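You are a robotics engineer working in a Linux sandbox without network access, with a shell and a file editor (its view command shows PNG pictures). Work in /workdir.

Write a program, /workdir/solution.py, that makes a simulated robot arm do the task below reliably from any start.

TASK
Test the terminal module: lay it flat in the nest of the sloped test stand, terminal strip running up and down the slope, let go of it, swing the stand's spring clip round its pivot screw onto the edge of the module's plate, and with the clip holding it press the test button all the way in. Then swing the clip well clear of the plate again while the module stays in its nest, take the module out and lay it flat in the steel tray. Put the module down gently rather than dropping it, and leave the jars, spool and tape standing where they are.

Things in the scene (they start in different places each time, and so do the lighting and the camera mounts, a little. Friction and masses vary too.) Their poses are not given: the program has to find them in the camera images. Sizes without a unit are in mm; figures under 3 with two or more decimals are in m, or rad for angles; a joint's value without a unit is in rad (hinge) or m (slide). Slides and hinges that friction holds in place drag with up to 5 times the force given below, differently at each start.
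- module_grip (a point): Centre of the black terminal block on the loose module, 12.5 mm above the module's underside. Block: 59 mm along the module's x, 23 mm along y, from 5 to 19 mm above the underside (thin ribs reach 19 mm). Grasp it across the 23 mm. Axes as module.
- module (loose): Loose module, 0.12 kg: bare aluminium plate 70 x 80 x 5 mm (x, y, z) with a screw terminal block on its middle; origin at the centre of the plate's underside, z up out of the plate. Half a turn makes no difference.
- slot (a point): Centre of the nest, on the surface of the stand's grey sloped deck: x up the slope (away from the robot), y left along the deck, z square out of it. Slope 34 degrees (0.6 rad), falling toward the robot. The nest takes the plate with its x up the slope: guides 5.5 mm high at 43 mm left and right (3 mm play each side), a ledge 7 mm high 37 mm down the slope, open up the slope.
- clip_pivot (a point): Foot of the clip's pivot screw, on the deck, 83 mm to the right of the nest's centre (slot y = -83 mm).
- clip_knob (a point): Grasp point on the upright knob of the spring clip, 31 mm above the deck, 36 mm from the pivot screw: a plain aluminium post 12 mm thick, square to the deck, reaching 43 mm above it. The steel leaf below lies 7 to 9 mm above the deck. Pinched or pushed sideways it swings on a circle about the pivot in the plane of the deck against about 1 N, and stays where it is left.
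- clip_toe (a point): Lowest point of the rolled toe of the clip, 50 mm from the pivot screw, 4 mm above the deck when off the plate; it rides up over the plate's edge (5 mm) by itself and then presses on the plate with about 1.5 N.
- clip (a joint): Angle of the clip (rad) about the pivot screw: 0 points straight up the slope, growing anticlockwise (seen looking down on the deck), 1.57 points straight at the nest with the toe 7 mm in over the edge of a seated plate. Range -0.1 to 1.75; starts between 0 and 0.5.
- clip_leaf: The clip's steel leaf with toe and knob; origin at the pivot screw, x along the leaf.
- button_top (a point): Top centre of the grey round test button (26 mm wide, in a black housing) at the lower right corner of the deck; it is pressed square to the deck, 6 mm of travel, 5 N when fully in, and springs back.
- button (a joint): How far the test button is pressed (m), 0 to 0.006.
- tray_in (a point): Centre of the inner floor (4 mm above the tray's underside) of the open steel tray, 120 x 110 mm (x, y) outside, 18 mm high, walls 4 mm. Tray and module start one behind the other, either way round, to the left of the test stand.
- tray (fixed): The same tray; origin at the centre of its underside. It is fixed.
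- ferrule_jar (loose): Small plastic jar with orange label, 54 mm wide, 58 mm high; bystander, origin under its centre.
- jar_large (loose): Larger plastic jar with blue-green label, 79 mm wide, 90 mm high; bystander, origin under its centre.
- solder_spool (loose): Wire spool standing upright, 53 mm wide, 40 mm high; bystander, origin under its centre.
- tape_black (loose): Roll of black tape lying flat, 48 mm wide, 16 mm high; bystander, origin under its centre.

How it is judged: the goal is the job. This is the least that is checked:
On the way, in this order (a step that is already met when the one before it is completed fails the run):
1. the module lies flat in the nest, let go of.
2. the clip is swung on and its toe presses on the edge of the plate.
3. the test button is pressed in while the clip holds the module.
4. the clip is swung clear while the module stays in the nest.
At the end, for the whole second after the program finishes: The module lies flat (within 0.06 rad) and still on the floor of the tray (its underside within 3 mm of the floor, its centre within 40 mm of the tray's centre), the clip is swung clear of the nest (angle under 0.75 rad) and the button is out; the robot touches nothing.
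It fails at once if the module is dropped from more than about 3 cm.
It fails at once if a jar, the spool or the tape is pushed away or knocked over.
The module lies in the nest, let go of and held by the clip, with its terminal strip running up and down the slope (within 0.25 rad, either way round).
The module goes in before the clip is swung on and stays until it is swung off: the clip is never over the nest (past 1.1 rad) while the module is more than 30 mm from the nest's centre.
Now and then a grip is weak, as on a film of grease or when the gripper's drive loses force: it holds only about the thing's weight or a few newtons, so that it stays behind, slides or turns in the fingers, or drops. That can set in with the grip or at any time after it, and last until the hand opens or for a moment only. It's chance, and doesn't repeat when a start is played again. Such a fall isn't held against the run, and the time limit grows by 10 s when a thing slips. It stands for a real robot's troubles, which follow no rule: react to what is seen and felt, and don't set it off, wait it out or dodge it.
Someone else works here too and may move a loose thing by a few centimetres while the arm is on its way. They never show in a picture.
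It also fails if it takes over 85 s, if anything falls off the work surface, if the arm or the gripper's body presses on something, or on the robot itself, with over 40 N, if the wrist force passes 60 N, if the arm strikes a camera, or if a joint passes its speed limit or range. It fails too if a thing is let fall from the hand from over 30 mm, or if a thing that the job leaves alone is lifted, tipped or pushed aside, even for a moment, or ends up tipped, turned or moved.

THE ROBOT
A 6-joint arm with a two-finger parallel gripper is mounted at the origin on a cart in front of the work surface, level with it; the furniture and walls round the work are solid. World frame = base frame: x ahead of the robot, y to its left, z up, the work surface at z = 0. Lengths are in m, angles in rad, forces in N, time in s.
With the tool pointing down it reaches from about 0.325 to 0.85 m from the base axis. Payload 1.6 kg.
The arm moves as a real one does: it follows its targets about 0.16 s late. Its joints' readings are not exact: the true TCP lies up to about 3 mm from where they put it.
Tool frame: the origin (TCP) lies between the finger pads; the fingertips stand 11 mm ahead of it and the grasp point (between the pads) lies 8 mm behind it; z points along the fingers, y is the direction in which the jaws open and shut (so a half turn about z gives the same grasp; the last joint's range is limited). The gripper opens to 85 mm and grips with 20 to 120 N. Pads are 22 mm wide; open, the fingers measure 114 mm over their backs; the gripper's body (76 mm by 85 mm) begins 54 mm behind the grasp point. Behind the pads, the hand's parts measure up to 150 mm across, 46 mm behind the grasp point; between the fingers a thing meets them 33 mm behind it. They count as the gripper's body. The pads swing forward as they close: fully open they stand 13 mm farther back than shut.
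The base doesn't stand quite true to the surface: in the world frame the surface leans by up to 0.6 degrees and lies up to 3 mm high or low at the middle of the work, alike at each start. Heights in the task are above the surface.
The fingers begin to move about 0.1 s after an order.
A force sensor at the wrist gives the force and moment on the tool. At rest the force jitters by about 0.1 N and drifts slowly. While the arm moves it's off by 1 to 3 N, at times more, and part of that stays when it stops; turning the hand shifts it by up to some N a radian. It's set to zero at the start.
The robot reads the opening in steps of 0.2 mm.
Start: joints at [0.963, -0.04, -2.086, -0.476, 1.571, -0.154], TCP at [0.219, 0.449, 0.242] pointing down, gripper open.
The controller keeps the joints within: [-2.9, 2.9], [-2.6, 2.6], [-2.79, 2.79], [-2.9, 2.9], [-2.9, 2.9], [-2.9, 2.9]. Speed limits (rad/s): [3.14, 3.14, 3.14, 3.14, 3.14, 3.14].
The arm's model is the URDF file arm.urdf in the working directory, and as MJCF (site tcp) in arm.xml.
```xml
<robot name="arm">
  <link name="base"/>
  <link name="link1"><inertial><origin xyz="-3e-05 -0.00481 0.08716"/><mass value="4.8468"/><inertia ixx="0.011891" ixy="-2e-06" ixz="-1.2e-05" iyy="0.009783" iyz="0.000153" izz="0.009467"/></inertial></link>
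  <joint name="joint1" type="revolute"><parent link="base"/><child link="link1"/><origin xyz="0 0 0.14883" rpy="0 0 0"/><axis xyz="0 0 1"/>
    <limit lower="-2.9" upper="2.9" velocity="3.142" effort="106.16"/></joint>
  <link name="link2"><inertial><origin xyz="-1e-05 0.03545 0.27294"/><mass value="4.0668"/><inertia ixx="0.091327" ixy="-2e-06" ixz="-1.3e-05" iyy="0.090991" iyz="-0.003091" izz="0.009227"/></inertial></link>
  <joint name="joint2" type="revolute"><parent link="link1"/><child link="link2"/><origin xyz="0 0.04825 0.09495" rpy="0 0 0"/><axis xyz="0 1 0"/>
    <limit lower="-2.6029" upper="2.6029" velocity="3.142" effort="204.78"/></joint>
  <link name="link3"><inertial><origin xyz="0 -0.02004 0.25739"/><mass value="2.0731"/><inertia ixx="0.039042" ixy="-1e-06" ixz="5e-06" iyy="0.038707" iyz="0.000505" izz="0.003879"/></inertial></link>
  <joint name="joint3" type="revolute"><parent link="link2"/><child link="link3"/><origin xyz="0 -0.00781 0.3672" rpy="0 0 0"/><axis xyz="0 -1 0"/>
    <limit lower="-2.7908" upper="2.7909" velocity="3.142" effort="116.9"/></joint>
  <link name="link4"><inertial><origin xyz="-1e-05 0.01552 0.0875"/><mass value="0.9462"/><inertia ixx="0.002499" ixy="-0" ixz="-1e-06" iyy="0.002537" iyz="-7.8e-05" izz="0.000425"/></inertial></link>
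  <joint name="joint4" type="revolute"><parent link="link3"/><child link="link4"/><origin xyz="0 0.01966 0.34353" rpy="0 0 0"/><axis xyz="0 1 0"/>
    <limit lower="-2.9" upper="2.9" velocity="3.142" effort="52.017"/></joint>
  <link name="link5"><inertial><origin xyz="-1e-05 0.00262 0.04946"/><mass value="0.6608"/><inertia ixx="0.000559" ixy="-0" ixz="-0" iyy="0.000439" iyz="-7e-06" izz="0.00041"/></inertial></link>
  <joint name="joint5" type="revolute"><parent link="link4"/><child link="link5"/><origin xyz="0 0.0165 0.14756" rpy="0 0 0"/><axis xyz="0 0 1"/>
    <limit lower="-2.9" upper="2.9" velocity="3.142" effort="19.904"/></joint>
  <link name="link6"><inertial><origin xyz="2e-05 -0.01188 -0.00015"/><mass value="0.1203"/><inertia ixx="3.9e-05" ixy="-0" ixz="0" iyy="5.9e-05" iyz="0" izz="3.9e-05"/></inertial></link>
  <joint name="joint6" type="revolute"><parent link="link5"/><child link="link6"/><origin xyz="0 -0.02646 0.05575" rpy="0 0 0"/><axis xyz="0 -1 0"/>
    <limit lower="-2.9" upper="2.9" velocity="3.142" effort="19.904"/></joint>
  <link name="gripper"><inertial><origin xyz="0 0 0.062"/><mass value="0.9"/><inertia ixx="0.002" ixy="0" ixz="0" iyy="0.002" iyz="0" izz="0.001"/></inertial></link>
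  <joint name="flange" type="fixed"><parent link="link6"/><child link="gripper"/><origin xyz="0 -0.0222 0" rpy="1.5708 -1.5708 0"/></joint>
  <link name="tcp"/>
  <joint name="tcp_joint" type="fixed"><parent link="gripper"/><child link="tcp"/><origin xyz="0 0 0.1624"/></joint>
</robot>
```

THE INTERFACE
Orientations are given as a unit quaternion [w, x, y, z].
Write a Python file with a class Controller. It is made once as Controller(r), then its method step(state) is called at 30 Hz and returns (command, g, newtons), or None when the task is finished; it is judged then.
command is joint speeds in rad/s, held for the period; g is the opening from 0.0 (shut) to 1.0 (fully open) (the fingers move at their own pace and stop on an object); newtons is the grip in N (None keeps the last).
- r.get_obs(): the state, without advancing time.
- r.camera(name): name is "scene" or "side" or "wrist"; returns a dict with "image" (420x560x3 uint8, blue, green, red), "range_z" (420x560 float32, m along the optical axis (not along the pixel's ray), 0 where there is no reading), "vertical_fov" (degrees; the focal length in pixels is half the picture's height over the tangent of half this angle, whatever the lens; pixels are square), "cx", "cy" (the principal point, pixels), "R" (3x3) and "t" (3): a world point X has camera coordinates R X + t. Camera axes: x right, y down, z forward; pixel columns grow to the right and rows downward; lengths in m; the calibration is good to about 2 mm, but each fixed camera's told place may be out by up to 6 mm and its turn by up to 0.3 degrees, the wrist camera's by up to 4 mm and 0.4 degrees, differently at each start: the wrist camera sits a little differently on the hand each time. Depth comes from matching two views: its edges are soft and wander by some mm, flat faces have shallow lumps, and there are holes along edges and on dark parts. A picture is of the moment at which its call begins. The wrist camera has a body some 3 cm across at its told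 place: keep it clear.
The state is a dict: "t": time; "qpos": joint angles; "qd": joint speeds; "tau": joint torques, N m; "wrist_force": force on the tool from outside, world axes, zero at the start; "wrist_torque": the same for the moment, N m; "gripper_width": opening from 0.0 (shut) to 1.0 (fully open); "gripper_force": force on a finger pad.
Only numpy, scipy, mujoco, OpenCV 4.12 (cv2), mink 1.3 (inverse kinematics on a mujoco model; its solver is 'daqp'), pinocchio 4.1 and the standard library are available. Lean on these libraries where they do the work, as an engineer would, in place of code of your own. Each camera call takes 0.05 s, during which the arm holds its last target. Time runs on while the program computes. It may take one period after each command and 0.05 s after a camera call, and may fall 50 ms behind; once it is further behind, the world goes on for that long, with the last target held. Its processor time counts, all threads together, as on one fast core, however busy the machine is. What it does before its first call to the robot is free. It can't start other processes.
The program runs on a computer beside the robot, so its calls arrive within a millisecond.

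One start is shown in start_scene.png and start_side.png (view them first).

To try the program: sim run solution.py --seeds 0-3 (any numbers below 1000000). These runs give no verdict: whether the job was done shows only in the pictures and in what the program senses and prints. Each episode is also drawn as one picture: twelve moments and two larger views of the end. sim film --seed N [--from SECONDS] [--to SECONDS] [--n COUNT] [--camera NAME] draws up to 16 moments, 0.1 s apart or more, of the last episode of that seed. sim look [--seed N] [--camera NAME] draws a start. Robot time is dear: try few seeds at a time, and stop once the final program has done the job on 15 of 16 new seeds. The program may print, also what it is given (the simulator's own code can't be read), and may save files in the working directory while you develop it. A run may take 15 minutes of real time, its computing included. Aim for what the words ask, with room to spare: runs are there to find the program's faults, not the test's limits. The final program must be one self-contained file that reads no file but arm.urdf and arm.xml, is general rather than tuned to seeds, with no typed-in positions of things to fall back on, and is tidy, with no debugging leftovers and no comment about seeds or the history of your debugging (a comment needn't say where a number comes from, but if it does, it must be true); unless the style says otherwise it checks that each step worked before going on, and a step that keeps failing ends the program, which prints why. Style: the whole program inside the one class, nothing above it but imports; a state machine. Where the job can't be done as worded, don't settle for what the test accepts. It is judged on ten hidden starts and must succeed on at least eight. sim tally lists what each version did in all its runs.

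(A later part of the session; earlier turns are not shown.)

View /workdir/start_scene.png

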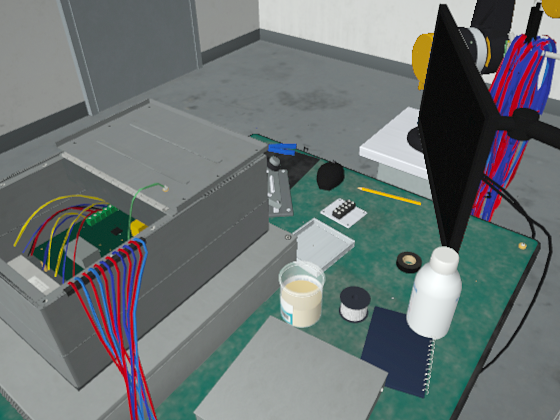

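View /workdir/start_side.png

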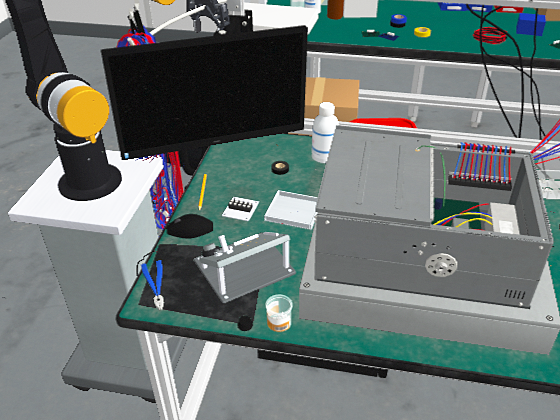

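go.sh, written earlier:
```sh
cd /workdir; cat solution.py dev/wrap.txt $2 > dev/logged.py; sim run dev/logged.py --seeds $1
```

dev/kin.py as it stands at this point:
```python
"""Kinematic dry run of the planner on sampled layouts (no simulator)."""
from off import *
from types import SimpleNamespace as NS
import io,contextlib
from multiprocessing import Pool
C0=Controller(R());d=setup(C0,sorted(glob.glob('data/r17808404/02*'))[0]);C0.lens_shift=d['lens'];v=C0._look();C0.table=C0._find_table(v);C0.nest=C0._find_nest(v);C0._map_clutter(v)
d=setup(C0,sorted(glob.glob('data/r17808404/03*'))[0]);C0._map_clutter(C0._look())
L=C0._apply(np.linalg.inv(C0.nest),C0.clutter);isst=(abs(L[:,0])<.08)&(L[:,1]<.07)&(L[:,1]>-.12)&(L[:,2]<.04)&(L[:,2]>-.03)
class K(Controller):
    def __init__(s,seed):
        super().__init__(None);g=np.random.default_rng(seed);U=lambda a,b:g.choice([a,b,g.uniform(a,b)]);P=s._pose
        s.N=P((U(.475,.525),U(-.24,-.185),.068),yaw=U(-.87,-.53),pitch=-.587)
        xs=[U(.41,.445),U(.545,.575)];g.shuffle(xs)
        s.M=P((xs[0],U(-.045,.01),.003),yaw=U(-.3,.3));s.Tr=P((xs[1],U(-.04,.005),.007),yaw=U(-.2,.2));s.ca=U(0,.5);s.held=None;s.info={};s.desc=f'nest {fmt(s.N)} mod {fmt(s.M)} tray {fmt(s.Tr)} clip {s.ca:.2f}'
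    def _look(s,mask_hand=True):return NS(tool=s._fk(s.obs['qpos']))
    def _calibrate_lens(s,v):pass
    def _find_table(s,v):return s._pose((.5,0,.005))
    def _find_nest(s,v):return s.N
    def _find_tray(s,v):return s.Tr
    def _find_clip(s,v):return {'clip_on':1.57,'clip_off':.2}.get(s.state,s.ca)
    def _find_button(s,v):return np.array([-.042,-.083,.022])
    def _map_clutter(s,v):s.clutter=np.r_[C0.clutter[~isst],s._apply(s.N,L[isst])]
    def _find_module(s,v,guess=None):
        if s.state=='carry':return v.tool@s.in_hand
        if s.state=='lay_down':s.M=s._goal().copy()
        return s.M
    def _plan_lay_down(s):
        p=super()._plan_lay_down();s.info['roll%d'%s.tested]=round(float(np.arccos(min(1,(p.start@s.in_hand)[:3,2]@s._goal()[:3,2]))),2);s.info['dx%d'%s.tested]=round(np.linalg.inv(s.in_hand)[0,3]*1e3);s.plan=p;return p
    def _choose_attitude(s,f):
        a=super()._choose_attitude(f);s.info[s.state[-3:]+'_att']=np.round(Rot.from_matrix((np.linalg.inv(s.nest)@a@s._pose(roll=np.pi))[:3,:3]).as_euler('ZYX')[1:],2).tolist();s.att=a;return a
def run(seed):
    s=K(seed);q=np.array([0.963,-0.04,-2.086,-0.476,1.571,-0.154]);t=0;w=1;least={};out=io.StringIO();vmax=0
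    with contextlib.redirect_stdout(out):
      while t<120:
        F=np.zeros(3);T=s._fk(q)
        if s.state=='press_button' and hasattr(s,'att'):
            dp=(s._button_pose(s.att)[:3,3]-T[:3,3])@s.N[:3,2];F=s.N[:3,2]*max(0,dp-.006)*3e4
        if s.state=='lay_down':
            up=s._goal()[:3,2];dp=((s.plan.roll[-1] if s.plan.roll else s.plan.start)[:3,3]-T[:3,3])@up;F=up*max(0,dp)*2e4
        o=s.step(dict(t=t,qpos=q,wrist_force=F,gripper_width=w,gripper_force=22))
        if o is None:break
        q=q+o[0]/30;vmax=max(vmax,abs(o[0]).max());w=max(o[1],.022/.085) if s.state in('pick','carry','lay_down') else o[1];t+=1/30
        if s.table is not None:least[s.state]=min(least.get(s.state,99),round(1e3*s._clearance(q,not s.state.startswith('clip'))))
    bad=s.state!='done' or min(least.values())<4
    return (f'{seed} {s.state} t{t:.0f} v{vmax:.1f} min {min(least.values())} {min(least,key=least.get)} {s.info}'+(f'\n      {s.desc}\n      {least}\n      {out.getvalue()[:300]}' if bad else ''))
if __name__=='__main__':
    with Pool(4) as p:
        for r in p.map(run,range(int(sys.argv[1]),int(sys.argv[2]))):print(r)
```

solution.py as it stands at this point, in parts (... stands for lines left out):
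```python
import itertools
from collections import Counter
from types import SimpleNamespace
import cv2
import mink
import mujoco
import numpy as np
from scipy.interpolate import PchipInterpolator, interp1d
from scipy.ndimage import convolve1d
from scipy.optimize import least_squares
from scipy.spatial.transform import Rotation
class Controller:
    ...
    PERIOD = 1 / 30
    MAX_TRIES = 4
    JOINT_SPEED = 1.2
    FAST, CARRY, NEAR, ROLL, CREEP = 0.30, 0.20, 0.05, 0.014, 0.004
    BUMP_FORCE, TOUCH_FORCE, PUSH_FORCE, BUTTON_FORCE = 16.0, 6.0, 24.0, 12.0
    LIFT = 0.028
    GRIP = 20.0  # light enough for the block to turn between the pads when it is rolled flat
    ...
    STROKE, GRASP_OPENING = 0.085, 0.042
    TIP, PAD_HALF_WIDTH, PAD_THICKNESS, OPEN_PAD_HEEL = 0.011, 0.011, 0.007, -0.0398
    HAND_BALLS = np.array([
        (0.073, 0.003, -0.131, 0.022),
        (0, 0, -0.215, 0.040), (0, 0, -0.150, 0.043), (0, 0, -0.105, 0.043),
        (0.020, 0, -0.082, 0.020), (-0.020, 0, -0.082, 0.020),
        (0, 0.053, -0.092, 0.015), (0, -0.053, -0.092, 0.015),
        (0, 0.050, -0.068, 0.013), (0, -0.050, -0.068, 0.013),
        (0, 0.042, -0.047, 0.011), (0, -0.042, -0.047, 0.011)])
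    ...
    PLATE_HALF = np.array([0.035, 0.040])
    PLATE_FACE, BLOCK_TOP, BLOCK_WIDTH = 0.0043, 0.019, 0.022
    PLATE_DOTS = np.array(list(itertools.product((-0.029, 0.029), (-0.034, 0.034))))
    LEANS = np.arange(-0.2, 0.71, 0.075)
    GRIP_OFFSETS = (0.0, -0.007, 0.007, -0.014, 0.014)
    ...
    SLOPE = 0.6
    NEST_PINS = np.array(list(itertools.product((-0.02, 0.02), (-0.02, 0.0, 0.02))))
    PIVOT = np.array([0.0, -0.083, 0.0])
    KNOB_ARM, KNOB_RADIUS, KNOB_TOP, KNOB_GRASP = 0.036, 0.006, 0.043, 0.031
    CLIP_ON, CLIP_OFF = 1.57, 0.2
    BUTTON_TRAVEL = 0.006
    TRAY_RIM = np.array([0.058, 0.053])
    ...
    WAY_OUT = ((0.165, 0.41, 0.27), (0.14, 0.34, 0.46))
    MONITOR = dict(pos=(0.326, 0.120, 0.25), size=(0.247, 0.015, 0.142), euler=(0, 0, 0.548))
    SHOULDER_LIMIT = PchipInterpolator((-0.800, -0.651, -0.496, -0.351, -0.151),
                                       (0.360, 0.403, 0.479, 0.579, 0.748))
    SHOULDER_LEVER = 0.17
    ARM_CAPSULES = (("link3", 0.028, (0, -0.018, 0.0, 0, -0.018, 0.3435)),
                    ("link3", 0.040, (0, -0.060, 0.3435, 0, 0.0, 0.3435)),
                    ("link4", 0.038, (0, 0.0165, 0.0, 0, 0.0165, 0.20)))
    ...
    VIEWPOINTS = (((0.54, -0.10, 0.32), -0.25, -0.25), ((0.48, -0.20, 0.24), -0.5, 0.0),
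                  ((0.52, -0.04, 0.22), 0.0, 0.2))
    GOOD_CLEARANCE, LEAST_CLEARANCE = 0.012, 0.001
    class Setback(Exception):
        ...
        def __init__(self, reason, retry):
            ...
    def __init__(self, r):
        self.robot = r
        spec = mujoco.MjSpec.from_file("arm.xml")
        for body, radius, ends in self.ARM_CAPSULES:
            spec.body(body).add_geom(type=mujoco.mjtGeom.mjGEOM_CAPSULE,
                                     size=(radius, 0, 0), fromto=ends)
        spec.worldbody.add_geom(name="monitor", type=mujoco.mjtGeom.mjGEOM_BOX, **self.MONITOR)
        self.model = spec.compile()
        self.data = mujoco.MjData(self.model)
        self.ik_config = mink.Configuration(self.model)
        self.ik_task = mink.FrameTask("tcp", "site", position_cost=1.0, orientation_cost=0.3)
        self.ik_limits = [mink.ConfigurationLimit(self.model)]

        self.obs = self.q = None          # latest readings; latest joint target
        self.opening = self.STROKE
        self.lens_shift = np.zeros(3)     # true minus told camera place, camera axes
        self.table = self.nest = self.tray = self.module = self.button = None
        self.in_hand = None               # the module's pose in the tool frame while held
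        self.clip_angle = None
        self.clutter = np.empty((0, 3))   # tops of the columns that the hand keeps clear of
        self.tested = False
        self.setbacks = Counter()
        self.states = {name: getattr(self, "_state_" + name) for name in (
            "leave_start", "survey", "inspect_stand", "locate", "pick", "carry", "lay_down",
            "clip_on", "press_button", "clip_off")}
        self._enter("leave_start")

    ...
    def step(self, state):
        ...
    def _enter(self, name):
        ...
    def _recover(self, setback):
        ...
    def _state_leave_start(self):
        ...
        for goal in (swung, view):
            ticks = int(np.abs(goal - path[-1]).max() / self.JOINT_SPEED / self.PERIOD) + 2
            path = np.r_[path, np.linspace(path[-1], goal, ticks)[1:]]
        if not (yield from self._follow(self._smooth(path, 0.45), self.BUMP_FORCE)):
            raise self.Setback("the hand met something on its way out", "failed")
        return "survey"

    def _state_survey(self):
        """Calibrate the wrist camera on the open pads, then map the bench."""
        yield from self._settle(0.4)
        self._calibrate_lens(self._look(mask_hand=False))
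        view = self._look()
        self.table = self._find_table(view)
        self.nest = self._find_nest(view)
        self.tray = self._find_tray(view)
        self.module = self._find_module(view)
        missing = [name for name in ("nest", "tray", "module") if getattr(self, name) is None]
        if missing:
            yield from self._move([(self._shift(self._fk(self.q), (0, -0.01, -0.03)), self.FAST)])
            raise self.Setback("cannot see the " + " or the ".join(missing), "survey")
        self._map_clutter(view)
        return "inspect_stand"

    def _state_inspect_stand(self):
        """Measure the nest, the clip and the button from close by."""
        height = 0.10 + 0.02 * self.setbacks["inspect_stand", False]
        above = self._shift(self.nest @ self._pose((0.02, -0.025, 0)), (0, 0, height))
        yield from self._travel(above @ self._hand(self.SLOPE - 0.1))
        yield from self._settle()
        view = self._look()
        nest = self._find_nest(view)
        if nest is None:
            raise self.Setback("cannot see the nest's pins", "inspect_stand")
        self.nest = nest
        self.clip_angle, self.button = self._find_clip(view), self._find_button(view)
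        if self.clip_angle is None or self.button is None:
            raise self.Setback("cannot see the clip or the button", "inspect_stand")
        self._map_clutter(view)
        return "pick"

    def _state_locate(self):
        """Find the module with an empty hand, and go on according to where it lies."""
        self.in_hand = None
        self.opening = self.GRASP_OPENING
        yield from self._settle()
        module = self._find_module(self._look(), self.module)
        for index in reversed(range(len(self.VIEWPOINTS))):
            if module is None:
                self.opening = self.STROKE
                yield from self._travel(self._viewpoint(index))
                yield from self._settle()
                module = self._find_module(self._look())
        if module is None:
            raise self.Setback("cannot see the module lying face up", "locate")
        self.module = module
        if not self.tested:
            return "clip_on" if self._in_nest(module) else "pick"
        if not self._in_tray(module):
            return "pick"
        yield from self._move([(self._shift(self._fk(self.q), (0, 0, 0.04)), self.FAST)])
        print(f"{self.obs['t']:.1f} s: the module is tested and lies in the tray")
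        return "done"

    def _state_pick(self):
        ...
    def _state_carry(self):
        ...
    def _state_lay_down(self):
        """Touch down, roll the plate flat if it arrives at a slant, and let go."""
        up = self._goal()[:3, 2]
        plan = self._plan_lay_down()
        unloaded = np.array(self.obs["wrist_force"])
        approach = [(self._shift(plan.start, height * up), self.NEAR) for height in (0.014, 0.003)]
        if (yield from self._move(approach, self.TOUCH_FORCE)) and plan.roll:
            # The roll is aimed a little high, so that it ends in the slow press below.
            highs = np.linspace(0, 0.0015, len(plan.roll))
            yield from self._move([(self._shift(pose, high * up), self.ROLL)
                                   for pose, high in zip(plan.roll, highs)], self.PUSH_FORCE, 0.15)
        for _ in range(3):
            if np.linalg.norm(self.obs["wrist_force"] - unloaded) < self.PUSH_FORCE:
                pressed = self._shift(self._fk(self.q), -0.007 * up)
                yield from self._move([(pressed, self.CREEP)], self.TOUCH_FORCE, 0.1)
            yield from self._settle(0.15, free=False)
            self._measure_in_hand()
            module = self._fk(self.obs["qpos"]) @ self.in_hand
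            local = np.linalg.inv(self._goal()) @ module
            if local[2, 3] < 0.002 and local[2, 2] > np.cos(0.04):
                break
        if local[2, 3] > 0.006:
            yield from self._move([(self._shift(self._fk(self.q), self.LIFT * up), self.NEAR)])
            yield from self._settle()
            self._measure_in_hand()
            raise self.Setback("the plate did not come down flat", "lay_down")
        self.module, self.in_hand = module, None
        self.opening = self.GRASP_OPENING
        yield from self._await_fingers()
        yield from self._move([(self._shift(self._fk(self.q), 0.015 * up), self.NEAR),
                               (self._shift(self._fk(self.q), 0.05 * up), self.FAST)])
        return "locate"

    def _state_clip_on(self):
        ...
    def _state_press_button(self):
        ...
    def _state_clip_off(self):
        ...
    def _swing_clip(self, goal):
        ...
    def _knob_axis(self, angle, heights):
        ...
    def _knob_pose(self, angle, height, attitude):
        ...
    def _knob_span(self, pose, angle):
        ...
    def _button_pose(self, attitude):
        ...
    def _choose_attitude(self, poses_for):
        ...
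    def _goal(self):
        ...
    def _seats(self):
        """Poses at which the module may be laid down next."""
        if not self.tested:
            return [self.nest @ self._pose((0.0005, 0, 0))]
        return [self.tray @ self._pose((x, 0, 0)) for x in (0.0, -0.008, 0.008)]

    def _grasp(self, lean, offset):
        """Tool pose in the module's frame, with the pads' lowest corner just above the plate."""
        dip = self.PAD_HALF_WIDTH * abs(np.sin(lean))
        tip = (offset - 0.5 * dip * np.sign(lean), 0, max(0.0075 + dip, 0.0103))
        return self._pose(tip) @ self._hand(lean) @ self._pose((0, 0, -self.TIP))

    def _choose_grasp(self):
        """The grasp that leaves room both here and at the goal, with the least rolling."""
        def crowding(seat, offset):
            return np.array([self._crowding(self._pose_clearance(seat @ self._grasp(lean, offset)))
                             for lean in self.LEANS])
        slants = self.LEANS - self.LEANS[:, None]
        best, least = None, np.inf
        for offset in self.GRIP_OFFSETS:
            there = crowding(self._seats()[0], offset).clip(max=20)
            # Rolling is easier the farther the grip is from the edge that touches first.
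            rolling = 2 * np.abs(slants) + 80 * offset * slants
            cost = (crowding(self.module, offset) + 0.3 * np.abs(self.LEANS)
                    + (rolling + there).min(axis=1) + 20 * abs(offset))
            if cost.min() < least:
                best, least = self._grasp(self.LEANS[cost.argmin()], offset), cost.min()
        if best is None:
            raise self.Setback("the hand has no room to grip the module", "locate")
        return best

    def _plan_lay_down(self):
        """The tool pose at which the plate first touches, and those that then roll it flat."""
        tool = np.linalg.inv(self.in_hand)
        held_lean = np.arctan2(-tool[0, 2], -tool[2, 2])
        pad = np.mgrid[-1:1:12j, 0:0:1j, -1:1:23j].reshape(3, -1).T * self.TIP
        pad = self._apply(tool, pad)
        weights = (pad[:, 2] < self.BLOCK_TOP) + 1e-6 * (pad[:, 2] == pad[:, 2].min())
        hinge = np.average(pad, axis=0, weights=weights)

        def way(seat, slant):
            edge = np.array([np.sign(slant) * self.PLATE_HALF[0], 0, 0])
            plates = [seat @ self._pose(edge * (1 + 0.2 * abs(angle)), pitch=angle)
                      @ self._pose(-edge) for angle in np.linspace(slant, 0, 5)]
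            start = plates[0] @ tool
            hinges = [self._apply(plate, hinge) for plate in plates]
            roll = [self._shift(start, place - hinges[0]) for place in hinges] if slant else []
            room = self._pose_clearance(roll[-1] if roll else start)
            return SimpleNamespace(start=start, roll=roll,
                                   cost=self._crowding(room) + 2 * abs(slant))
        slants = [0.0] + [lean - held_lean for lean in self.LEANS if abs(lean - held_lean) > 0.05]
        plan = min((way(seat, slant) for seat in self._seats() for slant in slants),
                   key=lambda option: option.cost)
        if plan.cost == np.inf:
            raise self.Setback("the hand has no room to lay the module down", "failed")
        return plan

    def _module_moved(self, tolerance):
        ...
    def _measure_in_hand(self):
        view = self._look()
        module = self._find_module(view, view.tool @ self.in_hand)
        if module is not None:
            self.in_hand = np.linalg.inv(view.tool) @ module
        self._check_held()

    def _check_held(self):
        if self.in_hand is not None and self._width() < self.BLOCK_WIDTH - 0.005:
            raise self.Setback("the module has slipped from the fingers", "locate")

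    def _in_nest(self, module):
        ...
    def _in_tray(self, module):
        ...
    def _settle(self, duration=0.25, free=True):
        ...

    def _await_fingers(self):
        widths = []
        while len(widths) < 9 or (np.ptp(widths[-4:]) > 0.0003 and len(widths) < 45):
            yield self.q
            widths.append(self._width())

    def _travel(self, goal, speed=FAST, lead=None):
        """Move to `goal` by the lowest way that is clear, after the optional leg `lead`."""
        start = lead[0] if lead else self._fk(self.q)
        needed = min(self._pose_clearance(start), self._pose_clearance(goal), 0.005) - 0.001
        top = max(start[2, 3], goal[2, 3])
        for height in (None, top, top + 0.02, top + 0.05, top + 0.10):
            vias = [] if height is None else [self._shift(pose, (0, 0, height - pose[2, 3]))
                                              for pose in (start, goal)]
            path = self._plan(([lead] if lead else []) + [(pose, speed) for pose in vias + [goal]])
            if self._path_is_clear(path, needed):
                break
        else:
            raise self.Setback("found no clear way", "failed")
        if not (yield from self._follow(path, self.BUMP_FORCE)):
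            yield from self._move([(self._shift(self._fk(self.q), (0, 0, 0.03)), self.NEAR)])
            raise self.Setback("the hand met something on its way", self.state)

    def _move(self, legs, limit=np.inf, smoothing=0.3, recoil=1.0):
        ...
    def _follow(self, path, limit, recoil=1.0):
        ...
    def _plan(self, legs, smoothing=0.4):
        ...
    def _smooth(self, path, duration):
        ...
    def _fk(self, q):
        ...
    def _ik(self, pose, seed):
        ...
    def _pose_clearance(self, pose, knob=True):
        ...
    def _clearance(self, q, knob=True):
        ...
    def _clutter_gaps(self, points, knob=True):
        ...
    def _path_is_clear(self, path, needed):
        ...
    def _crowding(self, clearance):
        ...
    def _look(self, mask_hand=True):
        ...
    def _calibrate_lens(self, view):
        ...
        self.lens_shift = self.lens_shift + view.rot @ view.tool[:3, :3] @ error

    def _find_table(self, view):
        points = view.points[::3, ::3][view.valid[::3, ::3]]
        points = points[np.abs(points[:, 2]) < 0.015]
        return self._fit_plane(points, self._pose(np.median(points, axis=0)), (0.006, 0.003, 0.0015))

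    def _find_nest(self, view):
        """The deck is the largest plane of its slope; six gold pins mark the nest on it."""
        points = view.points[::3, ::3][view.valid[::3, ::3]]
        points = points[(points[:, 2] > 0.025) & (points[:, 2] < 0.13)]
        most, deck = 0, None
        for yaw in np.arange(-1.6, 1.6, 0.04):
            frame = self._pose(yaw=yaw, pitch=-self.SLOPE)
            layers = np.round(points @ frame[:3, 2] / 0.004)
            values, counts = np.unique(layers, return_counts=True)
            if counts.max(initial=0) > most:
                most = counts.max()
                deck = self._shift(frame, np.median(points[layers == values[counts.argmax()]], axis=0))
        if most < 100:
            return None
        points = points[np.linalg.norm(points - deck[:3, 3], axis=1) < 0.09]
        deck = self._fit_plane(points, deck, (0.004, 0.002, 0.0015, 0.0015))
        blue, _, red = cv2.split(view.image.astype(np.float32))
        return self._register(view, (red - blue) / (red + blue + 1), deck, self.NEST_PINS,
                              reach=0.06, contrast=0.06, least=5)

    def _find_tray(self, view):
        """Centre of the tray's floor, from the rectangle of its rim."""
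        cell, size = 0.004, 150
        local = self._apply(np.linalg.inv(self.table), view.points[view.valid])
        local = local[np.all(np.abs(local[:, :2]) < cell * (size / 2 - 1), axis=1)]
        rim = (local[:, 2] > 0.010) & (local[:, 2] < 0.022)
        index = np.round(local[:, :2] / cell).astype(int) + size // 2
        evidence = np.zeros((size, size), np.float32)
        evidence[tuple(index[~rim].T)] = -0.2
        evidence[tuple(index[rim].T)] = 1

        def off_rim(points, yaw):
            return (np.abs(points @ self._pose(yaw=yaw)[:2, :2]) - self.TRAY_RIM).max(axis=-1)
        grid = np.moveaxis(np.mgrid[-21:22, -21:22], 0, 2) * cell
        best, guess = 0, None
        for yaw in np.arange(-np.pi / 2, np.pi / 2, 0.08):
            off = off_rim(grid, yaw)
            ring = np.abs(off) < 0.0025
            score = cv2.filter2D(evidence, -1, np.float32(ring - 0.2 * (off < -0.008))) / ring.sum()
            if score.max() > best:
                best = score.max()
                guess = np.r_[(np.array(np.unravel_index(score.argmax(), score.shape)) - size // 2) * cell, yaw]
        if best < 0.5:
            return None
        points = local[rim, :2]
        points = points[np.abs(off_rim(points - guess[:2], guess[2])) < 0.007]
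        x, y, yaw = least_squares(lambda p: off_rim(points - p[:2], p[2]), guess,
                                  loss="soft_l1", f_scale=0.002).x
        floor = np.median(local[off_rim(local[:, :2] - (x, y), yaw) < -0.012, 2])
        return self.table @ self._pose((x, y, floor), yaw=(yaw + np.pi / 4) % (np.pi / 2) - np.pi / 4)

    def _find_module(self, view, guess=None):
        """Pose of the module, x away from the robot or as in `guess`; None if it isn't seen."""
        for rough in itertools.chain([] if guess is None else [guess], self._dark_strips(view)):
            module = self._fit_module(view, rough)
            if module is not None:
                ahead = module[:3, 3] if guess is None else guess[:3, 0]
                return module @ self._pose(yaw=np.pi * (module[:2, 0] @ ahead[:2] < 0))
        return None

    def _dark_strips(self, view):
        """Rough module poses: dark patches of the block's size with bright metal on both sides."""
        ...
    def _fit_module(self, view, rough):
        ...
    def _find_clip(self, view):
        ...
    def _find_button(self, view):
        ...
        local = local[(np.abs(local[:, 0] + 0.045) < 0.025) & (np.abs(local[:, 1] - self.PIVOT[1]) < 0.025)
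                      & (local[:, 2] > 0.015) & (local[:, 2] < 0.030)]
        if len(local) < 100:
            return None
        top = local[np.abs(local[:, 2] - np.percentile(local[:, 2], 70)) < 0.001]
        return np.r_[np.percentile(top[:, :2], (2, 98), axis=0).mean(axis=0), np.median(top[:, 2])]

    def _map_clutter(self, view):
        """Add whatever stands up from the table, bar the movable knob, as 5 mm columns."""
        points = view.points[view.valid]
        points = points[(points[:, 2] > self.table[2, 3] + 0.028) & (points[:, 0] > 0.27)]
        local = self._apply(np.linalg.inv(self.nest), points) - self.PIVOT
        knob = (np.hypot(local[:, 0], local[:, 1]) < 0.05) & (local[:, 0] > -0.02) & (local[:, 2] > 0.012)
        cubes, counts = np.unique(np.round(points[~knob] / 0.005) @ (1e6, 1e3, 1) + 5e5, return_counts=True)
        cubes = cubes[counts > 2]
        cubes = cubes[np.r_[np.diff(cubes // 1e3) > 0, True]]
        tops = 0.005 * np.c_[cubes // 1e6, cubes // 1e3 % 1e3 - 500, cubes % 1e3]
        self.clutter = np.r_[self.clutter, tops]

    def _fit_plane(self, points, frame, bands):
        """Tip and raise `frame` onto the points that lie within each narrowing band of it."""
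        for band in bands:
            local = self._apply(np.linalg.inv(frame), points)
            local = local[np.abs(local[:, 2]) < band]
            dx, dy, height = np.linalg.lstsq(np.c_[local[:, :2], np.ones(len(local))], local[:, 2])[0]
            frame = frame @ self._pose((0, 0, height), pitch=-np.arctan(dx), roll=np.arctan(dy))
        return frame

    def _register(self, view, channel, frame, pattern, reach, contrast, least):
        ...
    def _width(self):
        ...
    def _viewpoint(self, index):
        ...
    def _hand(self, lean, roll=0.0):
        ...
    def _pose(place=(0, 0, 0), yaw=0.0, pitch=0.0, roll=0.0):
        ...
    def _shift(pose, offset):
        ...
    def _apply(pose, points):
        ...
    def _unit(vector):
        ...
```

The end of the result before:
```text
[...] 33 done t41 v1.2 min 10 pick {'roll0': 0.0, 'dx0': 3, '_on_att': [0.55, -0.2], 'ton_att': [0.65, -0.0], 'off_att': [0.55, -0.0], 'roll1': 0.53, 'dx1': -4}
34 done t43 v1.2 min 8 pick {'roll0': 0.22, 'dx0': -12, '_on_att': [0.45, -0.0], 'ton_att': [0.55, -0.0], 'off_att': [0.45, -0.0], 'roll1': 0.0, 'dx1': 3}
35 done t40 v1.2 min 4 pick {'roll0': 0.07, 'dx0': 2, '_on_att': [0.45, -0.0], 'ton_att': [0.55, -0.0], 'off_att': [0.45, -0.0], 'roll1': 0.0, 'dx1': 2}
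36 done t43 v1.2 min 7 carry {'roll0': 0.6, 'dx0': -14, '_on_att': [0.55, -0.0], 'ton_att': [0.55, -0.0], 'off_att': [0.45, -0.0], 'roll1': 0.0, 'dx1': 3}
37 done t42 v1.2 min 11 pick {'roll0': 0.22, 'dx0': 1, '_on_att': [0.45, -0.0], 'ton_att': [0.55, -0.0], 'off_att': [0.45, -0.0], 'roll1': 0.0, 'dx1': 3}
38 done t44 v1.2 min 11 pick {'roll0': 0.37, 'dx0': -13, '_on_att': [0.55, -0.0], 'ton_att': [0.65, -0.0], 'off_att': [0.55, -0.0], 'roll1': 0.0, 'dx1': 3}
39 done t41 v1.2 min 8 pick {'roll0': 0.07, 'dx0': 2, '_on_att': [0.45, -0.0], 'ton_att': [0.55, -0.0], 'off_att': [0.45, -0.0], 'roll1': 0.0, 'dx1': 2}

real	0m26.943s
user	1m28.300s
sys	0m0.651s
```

```bash
cd /workdir; python - <<'E'
s=open('solution.py').read()
def rep(a,b):
    global s
    assert s.count(a)==1,(s.count(a),a)
    s=s.replace(a,b)
def between(a,b,new):
    global s
    i=s.index(a);j=s.index(b,i);s=s[:i]+new+s[j:]
between("    def _state_survey","    def _state_locate",'''    def _state_survey(self):
        """Calibrate the wrist camera on the open pads, then map the bench."""
        yield from self._settle(0.4)
        self._calibrate_lens(self._look(mask_hand=False))
        view = self._look()
        self.table = self._find_table(view)
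        self.deck = self._find_deck(view)
        self.tray = self._find_tray(view)
        self.module = self._find_module(view)
        self._map_clutter(view)
        missing = [name for name in ("deck", "tray", "module") if getattr(self, name) is None]
        if missing:
            yield from self._move([(self._shift(self._fk(self.q), (-0.015, 0.015, -0.01)), self.NEAR)])
            raise self.Setback("cannot see the " + " or the ".join(missing), "survey")
        return "inspect_stand"

    def _state_inspect_stand(self):
        """Measure the nest, the clip and the button from close by."""
        height = 0.10 + 0.015 * self.setbacks[self.state, self.tested]
        above = self._shift(self.deck @ self._pose((0.015, -0.015, 0)), (0, 0, height))
        yield from self._travel(above @ self._hand(self.SLOPE - 0.1))
        yield from self._settle()
        view = self._look()
        self.nest = self._find_nest(view)
        if self.nest is None:
            raise self.Setback("cannot see the nest's pins", "inspect_stand")
        self.clip_angle, self.button = self._find_clip(view), self._find_button(view)
        if self.clip_angle is None or self.button is None:
            raise self.Setback("cannot see the clip or the button", "inspect_stand")
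        self._map_clutter(view)
        # The knob moves, so it is left out of the map and placed by the clip's angle instead.
        x, y, z = (self._apply(np.linalg.inv(self.nest), self.clutter) - self.PIVOT).T
        self.clutter = self.clutter[(np.hypot(x, y) > 0.052) | (x < -0.02) | (z < 0.012)]
        return "pick"

''')
rep("self.table = self.nest = self.tray = self.module = self.button = None","self.table = self.deck = self.nest = self.tray = self.module = self.button = None")
rep('''    def _find_nest(self, view):
        """The deck is the largest plane of its slope; six gold pins mark the nest on it."""
''','''    def _find_deck(self, view):
        """The largest plane of the stand's slope, with the origin amid what is seen of it."""
''')
rep('''        deck = self._fit_plane(points, deck, (0.004, 0.002, 0.0015, 0.0015))
''','''        return self._fit_plane(points, deck, (0.004, 0.002, 0.0015, 0.0015))

    def _find_nest(self, view):
        """Six gold pins mark the nest on the deck."""
        deck = self._find_deck(view)
        if deck is None:
            return None
''')
between("    def _map_clutter","    def _fit_plane",'''    def _map_clutter(self, view):
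        """Add whatever stands up from the table, as the tops of 5 mm columns."""
        points = view.points[view.valid]
        points = points[(points[:, 2] > self.table[2, 3] + 0.028) & (points[:, 2] < 0.4)
                        & np.all(np.abs(points[:, :2] - self.table[:2, 3]) < 0.35, axis=1)]
        shape, corner = (142, 142, 82), np.r_[self.table[:2, 3] - 0.35, 0]
        index = np.ravel_multi_index(np.round((points - corner) / 0.005).astype(int).T, shape)
        filled = np.bincount(index, minlength=np.prod(shape)).reshape(shape) > 2
        heights = (filled * np.arange(shape[2])).max(axis=2)
        tops = np.c_[np.argwhere(heights), heights[heights > 0]]
        self.clutter = np.r_[self.clutter, corner + 0.005 * tops]

''')
rep("needed = min(self._pose_clearance(start), self._pose_clearance(goal), 0.005) - 0.001",
    "ends = self._clearance(self.q), self._pose_clearance(start), self._pose_clearance(goal)\n        if ends[-1] < 0:\n            raise self.Setback(\"the arm has no room at its goal\", \"failed\")\n        needed = min(*ends, 0.006) - 0.001")
rep("yaw=(yaw + np.pi / 4) % (np.pi / 2) - np.pi / 4)","yaw=yaw)")
rep("for x in (0.0, -0.008, 0.008)]","for x in (0.0, -0.007, 0.007)]")
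between("    def _choose_grasp","    def _plan_lay_down",'''    def _choose_grasp(self):
        """The grasp that leaves room both here and at the goal, with the easiest rolling."""
        def crowding(seat, offset):
            return np.array([self._crowding(self._pose_clearance(seat @ self._grasp(lean, offset)))
                             for lean in self.LEANS])
        slants = self.LEANS - self.LEANS[:, None]
        at_goal = {}
        for offset in self.GRIP_OFFSETS:
            there = np.min([crowding(seat, offset) for seat in self._seats()], axis=0)
            at_goal[offset] = (self._rolling(slants, offset) + there).min(axis=1)
        best, least = None, np.inf
        for module in (self.module, self.module @ self._pose(yaw=np.pi)):
            for offset in self.GRIP_OFFSETS:
                cost = (crowding(module, offset) + at_goal[offset]
                        + 0.3 * np.abs(self.LEANS) + 20 * abs(offset))
                if cost.min() < least:
                    best, least = (module, self._grasp(self.LEANS[cost.argmin()], offset)), cost.min()
            if best is not None and best[0][:2, 0] @ self._unit(module[:2, 3]) > 0.5:
                break  # the half turn is weighed only for a module that lies askew or hemmed in
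        if best is None:
            raise self.Setback("the hand has no room to grip the module or to lay it down", "locate")
        self.module, grasp = best
        return grasp

    def _rolling(self, slant, offset):
        """Cost of rolling the plate flat; a longer lever to the low edge makes it easier."""
        reach = self.PLATE_HALF[0] - np.sign(slant) * offset
        lever = np.maximum(reach * np.cos(slant) - 0.015 * np.abs(np.sin(slant)), 0.005)
        return np.abs(slant) * (0.5 + 0.06 / lever)

''')
rep("edge * (1 + 0.2 * abs(angle))","edge * (1 + 0.25 * abs(angle))")
rep("""            edge = np.array([np.sign""","""            # The low edge lands a little outward and is dragged in: its friction helps the roll.
            edge = np.array([np.sign""")
rep("cost=self._crowding(room) + 2 * abs(slant))","cost=self._crowding(room) + self._rolling(slant, hinge[0]))")
rep("""        if module is not None:
            self.in_hand = np.linalg.inv(view.tool) @ module
        self._check_held()

    def _check_held(self):
        if self.in_hand is not None and self._width() < self.BLOCK_WIDTH - 0.005:
""","""        if module is not None:
            self.in_hand = np.linalg.inv(view.tool) @ module
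        self._check_held()

    def _check_held(self):
        if self.in_hand is not None and (self._width() < self.BLOCK_WIDTH - 0.005
                                         or np.linalg.norm(self.in_hand[:3, 3]) > 0.05):
""")
rep("""            # The roll is aimed a little high""","""            yield from self._ease_grip()
            # The roll is aimed a little high""")
rep("""        if local[2, 3] > 0.006:
""","""        if local[2, 3] > 0.006:
            self.opening = 0.0
            yield from self._await_fingers()
""")
rep("""    def _travel(""","""    def _ease_grip(self):
        \"\"\"Part the jaws a hair at a time, until the block can turn between them easily.\"\"\"
        width = self._width()
        for slack in np.arange(0.0002, 0.0011, 0.0002):
            if self.obs["gripper_force"] < 0.7 * self.GRIP:
                break
            self.opening = width + slack
            yield from self._settle(0.2, free=False)

    def _travel(""")
open('solution.py','w').write(s)
k=open('dev/kin.py').read()
k=k.replace("    def _find_nest(s,v):return s.N\n","    def _find_nest(s,v):return s.N\n    def _find_deck(s,v):return s.N@s._pose((0,-.02,0))\n").replace("U(.475,.525),U(-.24,-.185)","U(.47,.52),U(-.235,-.185)")
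open('dev/kin.py','w').write(k)
w=open('dev/wrap.txt').read().replace("s.state == 'survey' and s.nest is not None","s.state == 'survey' and s.deck is not None").replace("{s.lens_shift*1e3} nest {fmt(s.nest)} tray","{s.lens_shift*1e3} tray")
open('dev/wrap.txt','w').write(w)
E
OMP_NUM_THREADS=1 python dev/kin.py 0 32 | cut -c1-220; bash dev/go.sh 5
```

```text
0 done t44 v1.2 min 4 pick {'roll0': 0.0, 'dx0': -11, '_on_att': [0.45, -0.55], 'ton_att': [0.65, -0.2], 'off_att': [0.55, -0.2], 'roll1': 0.3, 'dx1': 3}
1 failed t8 v1.2 min 18 pick {'roll0': 0.45, 'dx0': -13}
      nest [ 495.6 -227.8   68. ] [-0.87, -0.587, 0.0] mod [545. -45.   3.] [-0.3, 0.0, 0.0] tray [410.  -15.8   7. ] [-0.2, 0.0, 0.0] clip 0.00
      {'inspect_stand': 38, 'pick': 18}
      8.4 s, carry: found no clear way; going on with failed

2 failed t9 v1.2 min 9 pick {'roll0': 0.3, 'dx0': 1}
      nest [ 470. -235.   68.] [-0.53, -0.587, 0.0] mod [550.6 -45.    3. ] [0.3, 0.0, 0.0] tray [445.  -33.2   7. ] [0.2, 0.0, 0.0] clip 0.00
      {'inspect_stand': 38, 'pick': 9}
      8.9 s, carry: found no clear way; going on with failed

3 failed t8 v1.2 min 18 pick {'roll0': 0.45, 'dx0': -13}
      nest [ 470. -235.   68.] [-0.87, -0.587, 0.0] mod [545. -45.   3.] [-0.3, 0.0, 0.0] tray [410.   5.   7.] [0.2, 0.0, 0.0] clip 0.37
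      {'inspect_stand': 43, 'pick': 18}
      8.4 s, carry: found no clear way; going on with failed

4 done t43 v1.2 min 10 carry {'roll0': 0.3, 'dx0': -13, '_on_att': [0.55, -0.0], 'ton_att': [0.65, -0.0], 'off_att': [0.55, -0.0], 'roll1': 0.0, 'dx1': 3}
5 done t42 v1.2 min 13 lay_down {'roll0': 0.0, 'dx0': 3, '_on_att': [0.45, -0.0], 'ton_att': [0.55, -0.0], 'off_att': [0.45, -0.0], 'roll1': 0.15, 'dx1': 3}
6 done t43 v1.2 min 11 pick {'roll0': 0.0, 'dx0': 3, '_on_att': [0.55, -0.0], 'ton_att': [0.65, -0.0], 'off_att': [0.55, -0.0], 'roll1': 0.15, 'dx1': 3}
7 done t43 v1.2 min 11 lay_down {'roll0': 0.0, 'dx0': 3, '_on_att': [0.45, -0.0], 'ton_att': [0.55, -0.0], 'off_att': [0.45, -0.0], 'roll1': 0.6, 'dx1': 10}
8 failed t9 v1.2 min 11 pick {'roll0': 0.3, 'dx0': 1}
      nest [ 470.  -219.1   68. ] [-0.53, -0.587, 0.0] mod [575.  10.   3.] [0.3, 0.0, 0.0] tray [423.7 -40.    7. ] [-0.2, 0.0, 0.0] clip 0.41
      {'inspect_stand': 43, 'pick': 11}
      9.0 s, carry: found no clear way; going on with failed

9 done t44 v1.2 min 4 clip_on {'roll0': 0.45, 'dx0': -13, '_on_att': [0.65, -0.4], 'ton_att': [0.75, -0.4], 'off_att': [0.65, -0.4], 'roll1': 0.0, 'dx1': -10}
10 failed t9 v1.2 min 39 pick {'roll0': 0.0, 'dx0': 3}
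      nest [ 470. -235.   68.] [-0.819, -0.587, 0.0] mod [445.  10.   3.] [0.195, 0.0, 0.0] tray [575.  -24.8   7. ] [0.2, 0.0, 0.0] clip 0.00
      {'inspect_stand': 43, 'pick': 39}
      8.5 s, carry: found no clear way; going on with failed

11 done t42 v1.2 min 10 lay_down {'roll0': 0.15, 'dx0': 1, '_on_att': [0.45, -0.0], 'ton_att': [0.55, -0.0], 'off_att': [0.45, -0.0], 'roll1': 0.0, 'dx1': 3}
12 failed t8 v1.2 min 9 pick {'roll0': 0.6, 'dx0': -14}
      nest [ 482.5 -225.5   68. ] [-0.53, -0.587, 0.0] mod [575. -45.   3.] [-0.298, 0.0, 0.0] tray [445.   5.   7.] [-0.2, 0.0, 0.0] clip 0.00
      {'inspect_stand': 38, 'pick': 9}
      8.4 s, carry: found no clear way; going on with failed

13 done t43 v1.2 min 8 carry {'roll0': 0.45, 'dx0': -14, '_on_att': [0.45, -0.0], 'ton_att': [0.55, -0.0], 'off_att': [0.45, -0.0], 'roll1': 0.0, 'dx1': 3}
14 done t42 v1.2 min 11 pick {'roll0': 0.0, 'dx0': 3, '_on_att': [0.55, -0.0], 'ton_att': [0.65, -0.0], 'off_att': [0.55, -0.0], 'roll1': 0.15, 'dx1': 3}
15 done t44 v1.2 min 8 clip_on {'roll0': 0.68, 'dx0': -14, '_on_att': [0.65, -0.4], 'ton_att': [0.75, -0.2], 'off_att': [0.55, -0.2], 'roll1': 0.0, 'dx1': 3}
16 done t42 v1.2 min 12 pick {'roll0': 0.0, 'dx0': 2, '_on_att': [0.45, -0.0], 'ton_att': [0.55, -0.0], 'off_att': [0.45, -0.0], 'roll1': 0.07, 'dx1': 2}
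17 failed t8 v1.2 min 41 pick {'roll0': 0.0, 'dx0': 3}
      nest [ 470. -235.   68.] [-0.87, -0.587, 0.0] mod [410. -45.   3.] [-0.3, 0.0, 0.0] tray [575. -40.   7.] [-0.2, 0.0, 0.0] clip 0.50
      {'inspect_stand': 43, 'pick': 41}
      8.4 s, carry: found no clear way; going on with failed

18 failed t8 v1.2 min 47 inspect_stand {'roll0': 0.0, 'dx0': 3}
      nest [ 470. -221.   68.] [-0.842, -0.587, -0.0] mod [429.7  10.    3. ] [-0.3, 0.0, 0.0] tray [564.3  -6.9   7. ] [0.155, 0.0, 0.0] clip 0.50
      {'inspect_stand': 47, 'pick': 47}
      8.5 s, carry: found no clear way; going on with failed

19 done t44 v1.2 min 6 clip_on {'roll0': 0.3, 'dx0': -12, '_on_att': [0.65, -0.55], 'ton_att': [0.75, -0.55], 'off_att': [0.65, -0.4], 'roll1': 0.0, 'dx1': -10}
20 done t43 v1.2 min 11 lay_down {'roll0': 0.0, 'dx0': 2, '_on_att': [0.45, -0.0], 'ton_att': [0.55, -0.0], 'off_att': [0.45, -0.0], 'roll1': 0.53, 'dx1': 9}
21 done t43 v1.2 min 7 pick {'roll0': 0.22, 'dx0': 1, '_on_att': [0.45, -0.0], 'ton_att': [0.55, -0.0], 'off_att': [0.45, -0.0], 'roll1': 0.0, 'dx1': 3}
22 done t42 v1.2 min 4 lay_down {'roll0': 0.0, 'dx0': -11, '_on_att': [0.45, -0.4], 'ton_att': [0.65, -0.2], 'off_att': [0.55, -0.2], 'roll1': 0.15, 'dx1': -11}
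23 done t43 v1.2 min 5 pick {'roll0': 0.07, 'dx0': -5, '_on_att': [0.45, -0.0], 'ton_att': [0.55, -0.0], 'off_att': [0.45, -0.0], 'roll1': 0.0, 'dx1': 3}
24 done t43 v1.2 min 11 pick {'roll0': 0.0, 'dx0': 3, '_on_att': [0.45, -0.0], 'ton_att': [0.55, -0.0], 'off_att': [0.45, -0.0], 'roll1': 0.53, 'dx1': 9}
25 failed t8 v1.2 min 9 pick {'roll0': 0.68, 'dx0': -14}
      nest [ 478. -235.   68.] [-0.87, -0.587, 0.0] mod [575. -45.   3.] [-0.3, 0.0, 0.0] tray [410. -40.   7.] [0.2, 0.0, 0.0] clip 0.07
      {'inspect_stand': 41, 'pick': 9}
      8.5 s, carry: found no clear way; going on with failed

26 done t44 v1.2 min 3 lay_down {'roll0': 0.68, 'dx0': -14, '_on_att': [0.65, -0.4], 'ton_att': [0.75, -0.55], 'off_att': [0.55, -0.4], 'roll1': 0.0, 'dx1': -10}
      nest [ 520. -235.   68.] [-0.628, -0.587, -0.0] mod [564. -45.   3.] [-0.3, 0.0, 0.0] tray [429.2 -40.    7. ] [0.008, 0.0, 0.0] clip 0.10
      {'inspect_stand': 26, 'pick': 5, 'carry': 5, 'lay_down': 3, 'locate': 27, 'clip_on': 3, 'press_button': 8, 'clip_off': 6}
      44.1 s: the module is tested and lies in the tray

27 failed t8 v1.2 min 38 inspect_stand {'roll0': 0.0, 'dx0': 3}
      nest [ 470. -235.   68.] [-0.53, -0.587, 0.0] mod [437.6 -28.9   3. ] [-0.058, 0.0, 0.0] tray [545.3   5.    7. ] [0.163, 0.0, 0.0] clip 0.00
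      {'inspect_stand': 38, 'pick': 38}
      8.5 s, carry: found no clear way; going on with failed

28 done t42 v1.2 min 12 pick {'roll0': 0.0, 'dx0': 2, '_on_att': [0.45, -0.0], 'ton_att': [0.55, -0.0], 'off_att': [0.45, -0.0], 'roll1': 0.07, 'dx1': 2}
29 done t42 v1.2 min 8 carry {'roll0': 0.38, 'dx0': -6, '_on_att': [0.55, -0.0], 'ton_att': [0.65, -0.0], 'off_att': [0.55, -0.0], 'roll1': 0.0, 'dx1': 3}
30 done t43 v1.2 min 7 pick {'roll0': 0.07, 'dx0': 2, '_on_att': [0.45, -0.0], 'ton_att': [0.55, -0.0], 'off_att': [0.45, -0.0], 'roll1': 0.0, 'dx1': 2}
31 done t43 v1.2 min 3 lay_down {'roll0': 0.45, 'dx0': -13, '_on_att': [0.65, -0.55], 'ton_att': [0.75, -0.55], 'off_att': [0.65, -0.4], 'roll1': 0.0, 'dx1': -10}
      nest [ 520. -235.   68.] [-0.53, -0.587, 0.0] mod [546.5  10.    3. ] [-0.3, 0.0, 0.0] tray [411.4 -40.    7. ] [-0.116, 0.0, 0.0] clip 0.50
      {'inspect_stand': 25, 'pick': 5, 'carry': 5, 'lay_down': 3, 'locate': 22, 'clip_on': 3, 'press_button': 4, 'clip_off': 4}
      42.6 s: the module is tested and lies in the tray

seed 5: ran (45.63 s, 0.61 s of it while the program computed)
  peaks (forces smoothed over 0.04 s; joint_speed as a share of its limit): {'wrist_N': 17.7, 'joint_speed': 0.38}
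  printed:
    /workdir/data/r18200578
    3.4 leave_start [clr 1000 Fmax 6] 
    3.8 survey [clr 1000 Fmax 2] lens [-1.   2.7 -1.5] tray [543.7  15.3   6.9] [-0.047, 0.012, 0.001] mod [419.6 -22.    4.6] [-0.309, 0.011, 0.001]
    5.5 inspect_stand [clr 38 Fmax 4] nest [ 516.4 -201.1   68. ] [-0.755, -0.587, -0.001] clip 0.47 btn [-42.1 -78.6  21.6]
    8.9 pick [clr 38 Fmax 7] tool in module [ 2.9  0.  22.6] [0.0, 0.55, 3.142] w 22.1
    11.0 carry [clr 29 Fmax 6] tool in module [ 3.5  0.  22.8] [-0.0, 0.555, 3.141] w 22.1
    14.1 lay_down [clr 13 Fmax 11] in goal [0.4 0.1 0.2] [-0.002, -0.004, 0.0]
    14.3 locate [clr 35 Fmax 3] in goal [-2.1  0.1  0.4] [0.001, -0.002, -0.001]
    19.6 clip_on [clr 14 Fmax 7] clip 1.50
    26.3 press_button [clr 14 Fmax 16] 
    32.8 clip_off [clr 14 Fmax 11] clip 0.22
    33.1 locate [clr 38 Fmax 3] in goal [ -19.7 -215.9   60.3] [-0.71, -0.597, 0.004]
    36.3 pick [clr 13 Fmax 7] tool in module [ 2.9  0.  22.6] [0.0, 0.55, 3.142] w 22.1
    39.7 carry [clr 13 Fmax 7] tool in module [ 2.5  0.1 22.8] [0.002, 0.553, 3.14] w 22.1
    43.5 lay_down [clr 14 Fmax 8] in goal [0.4 0.  0.9] [0.0, -0.004, 0.006]
    44.3 s: the module is tested and lies in the tray
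    44.3 locate [clr 38 Fmax 4] in goal [0.4 0.  1. ] [0.0, -0.002, 0.005]
seed 5 drawn, picture: /workdir/pics/film_24_5.png
1 run
```

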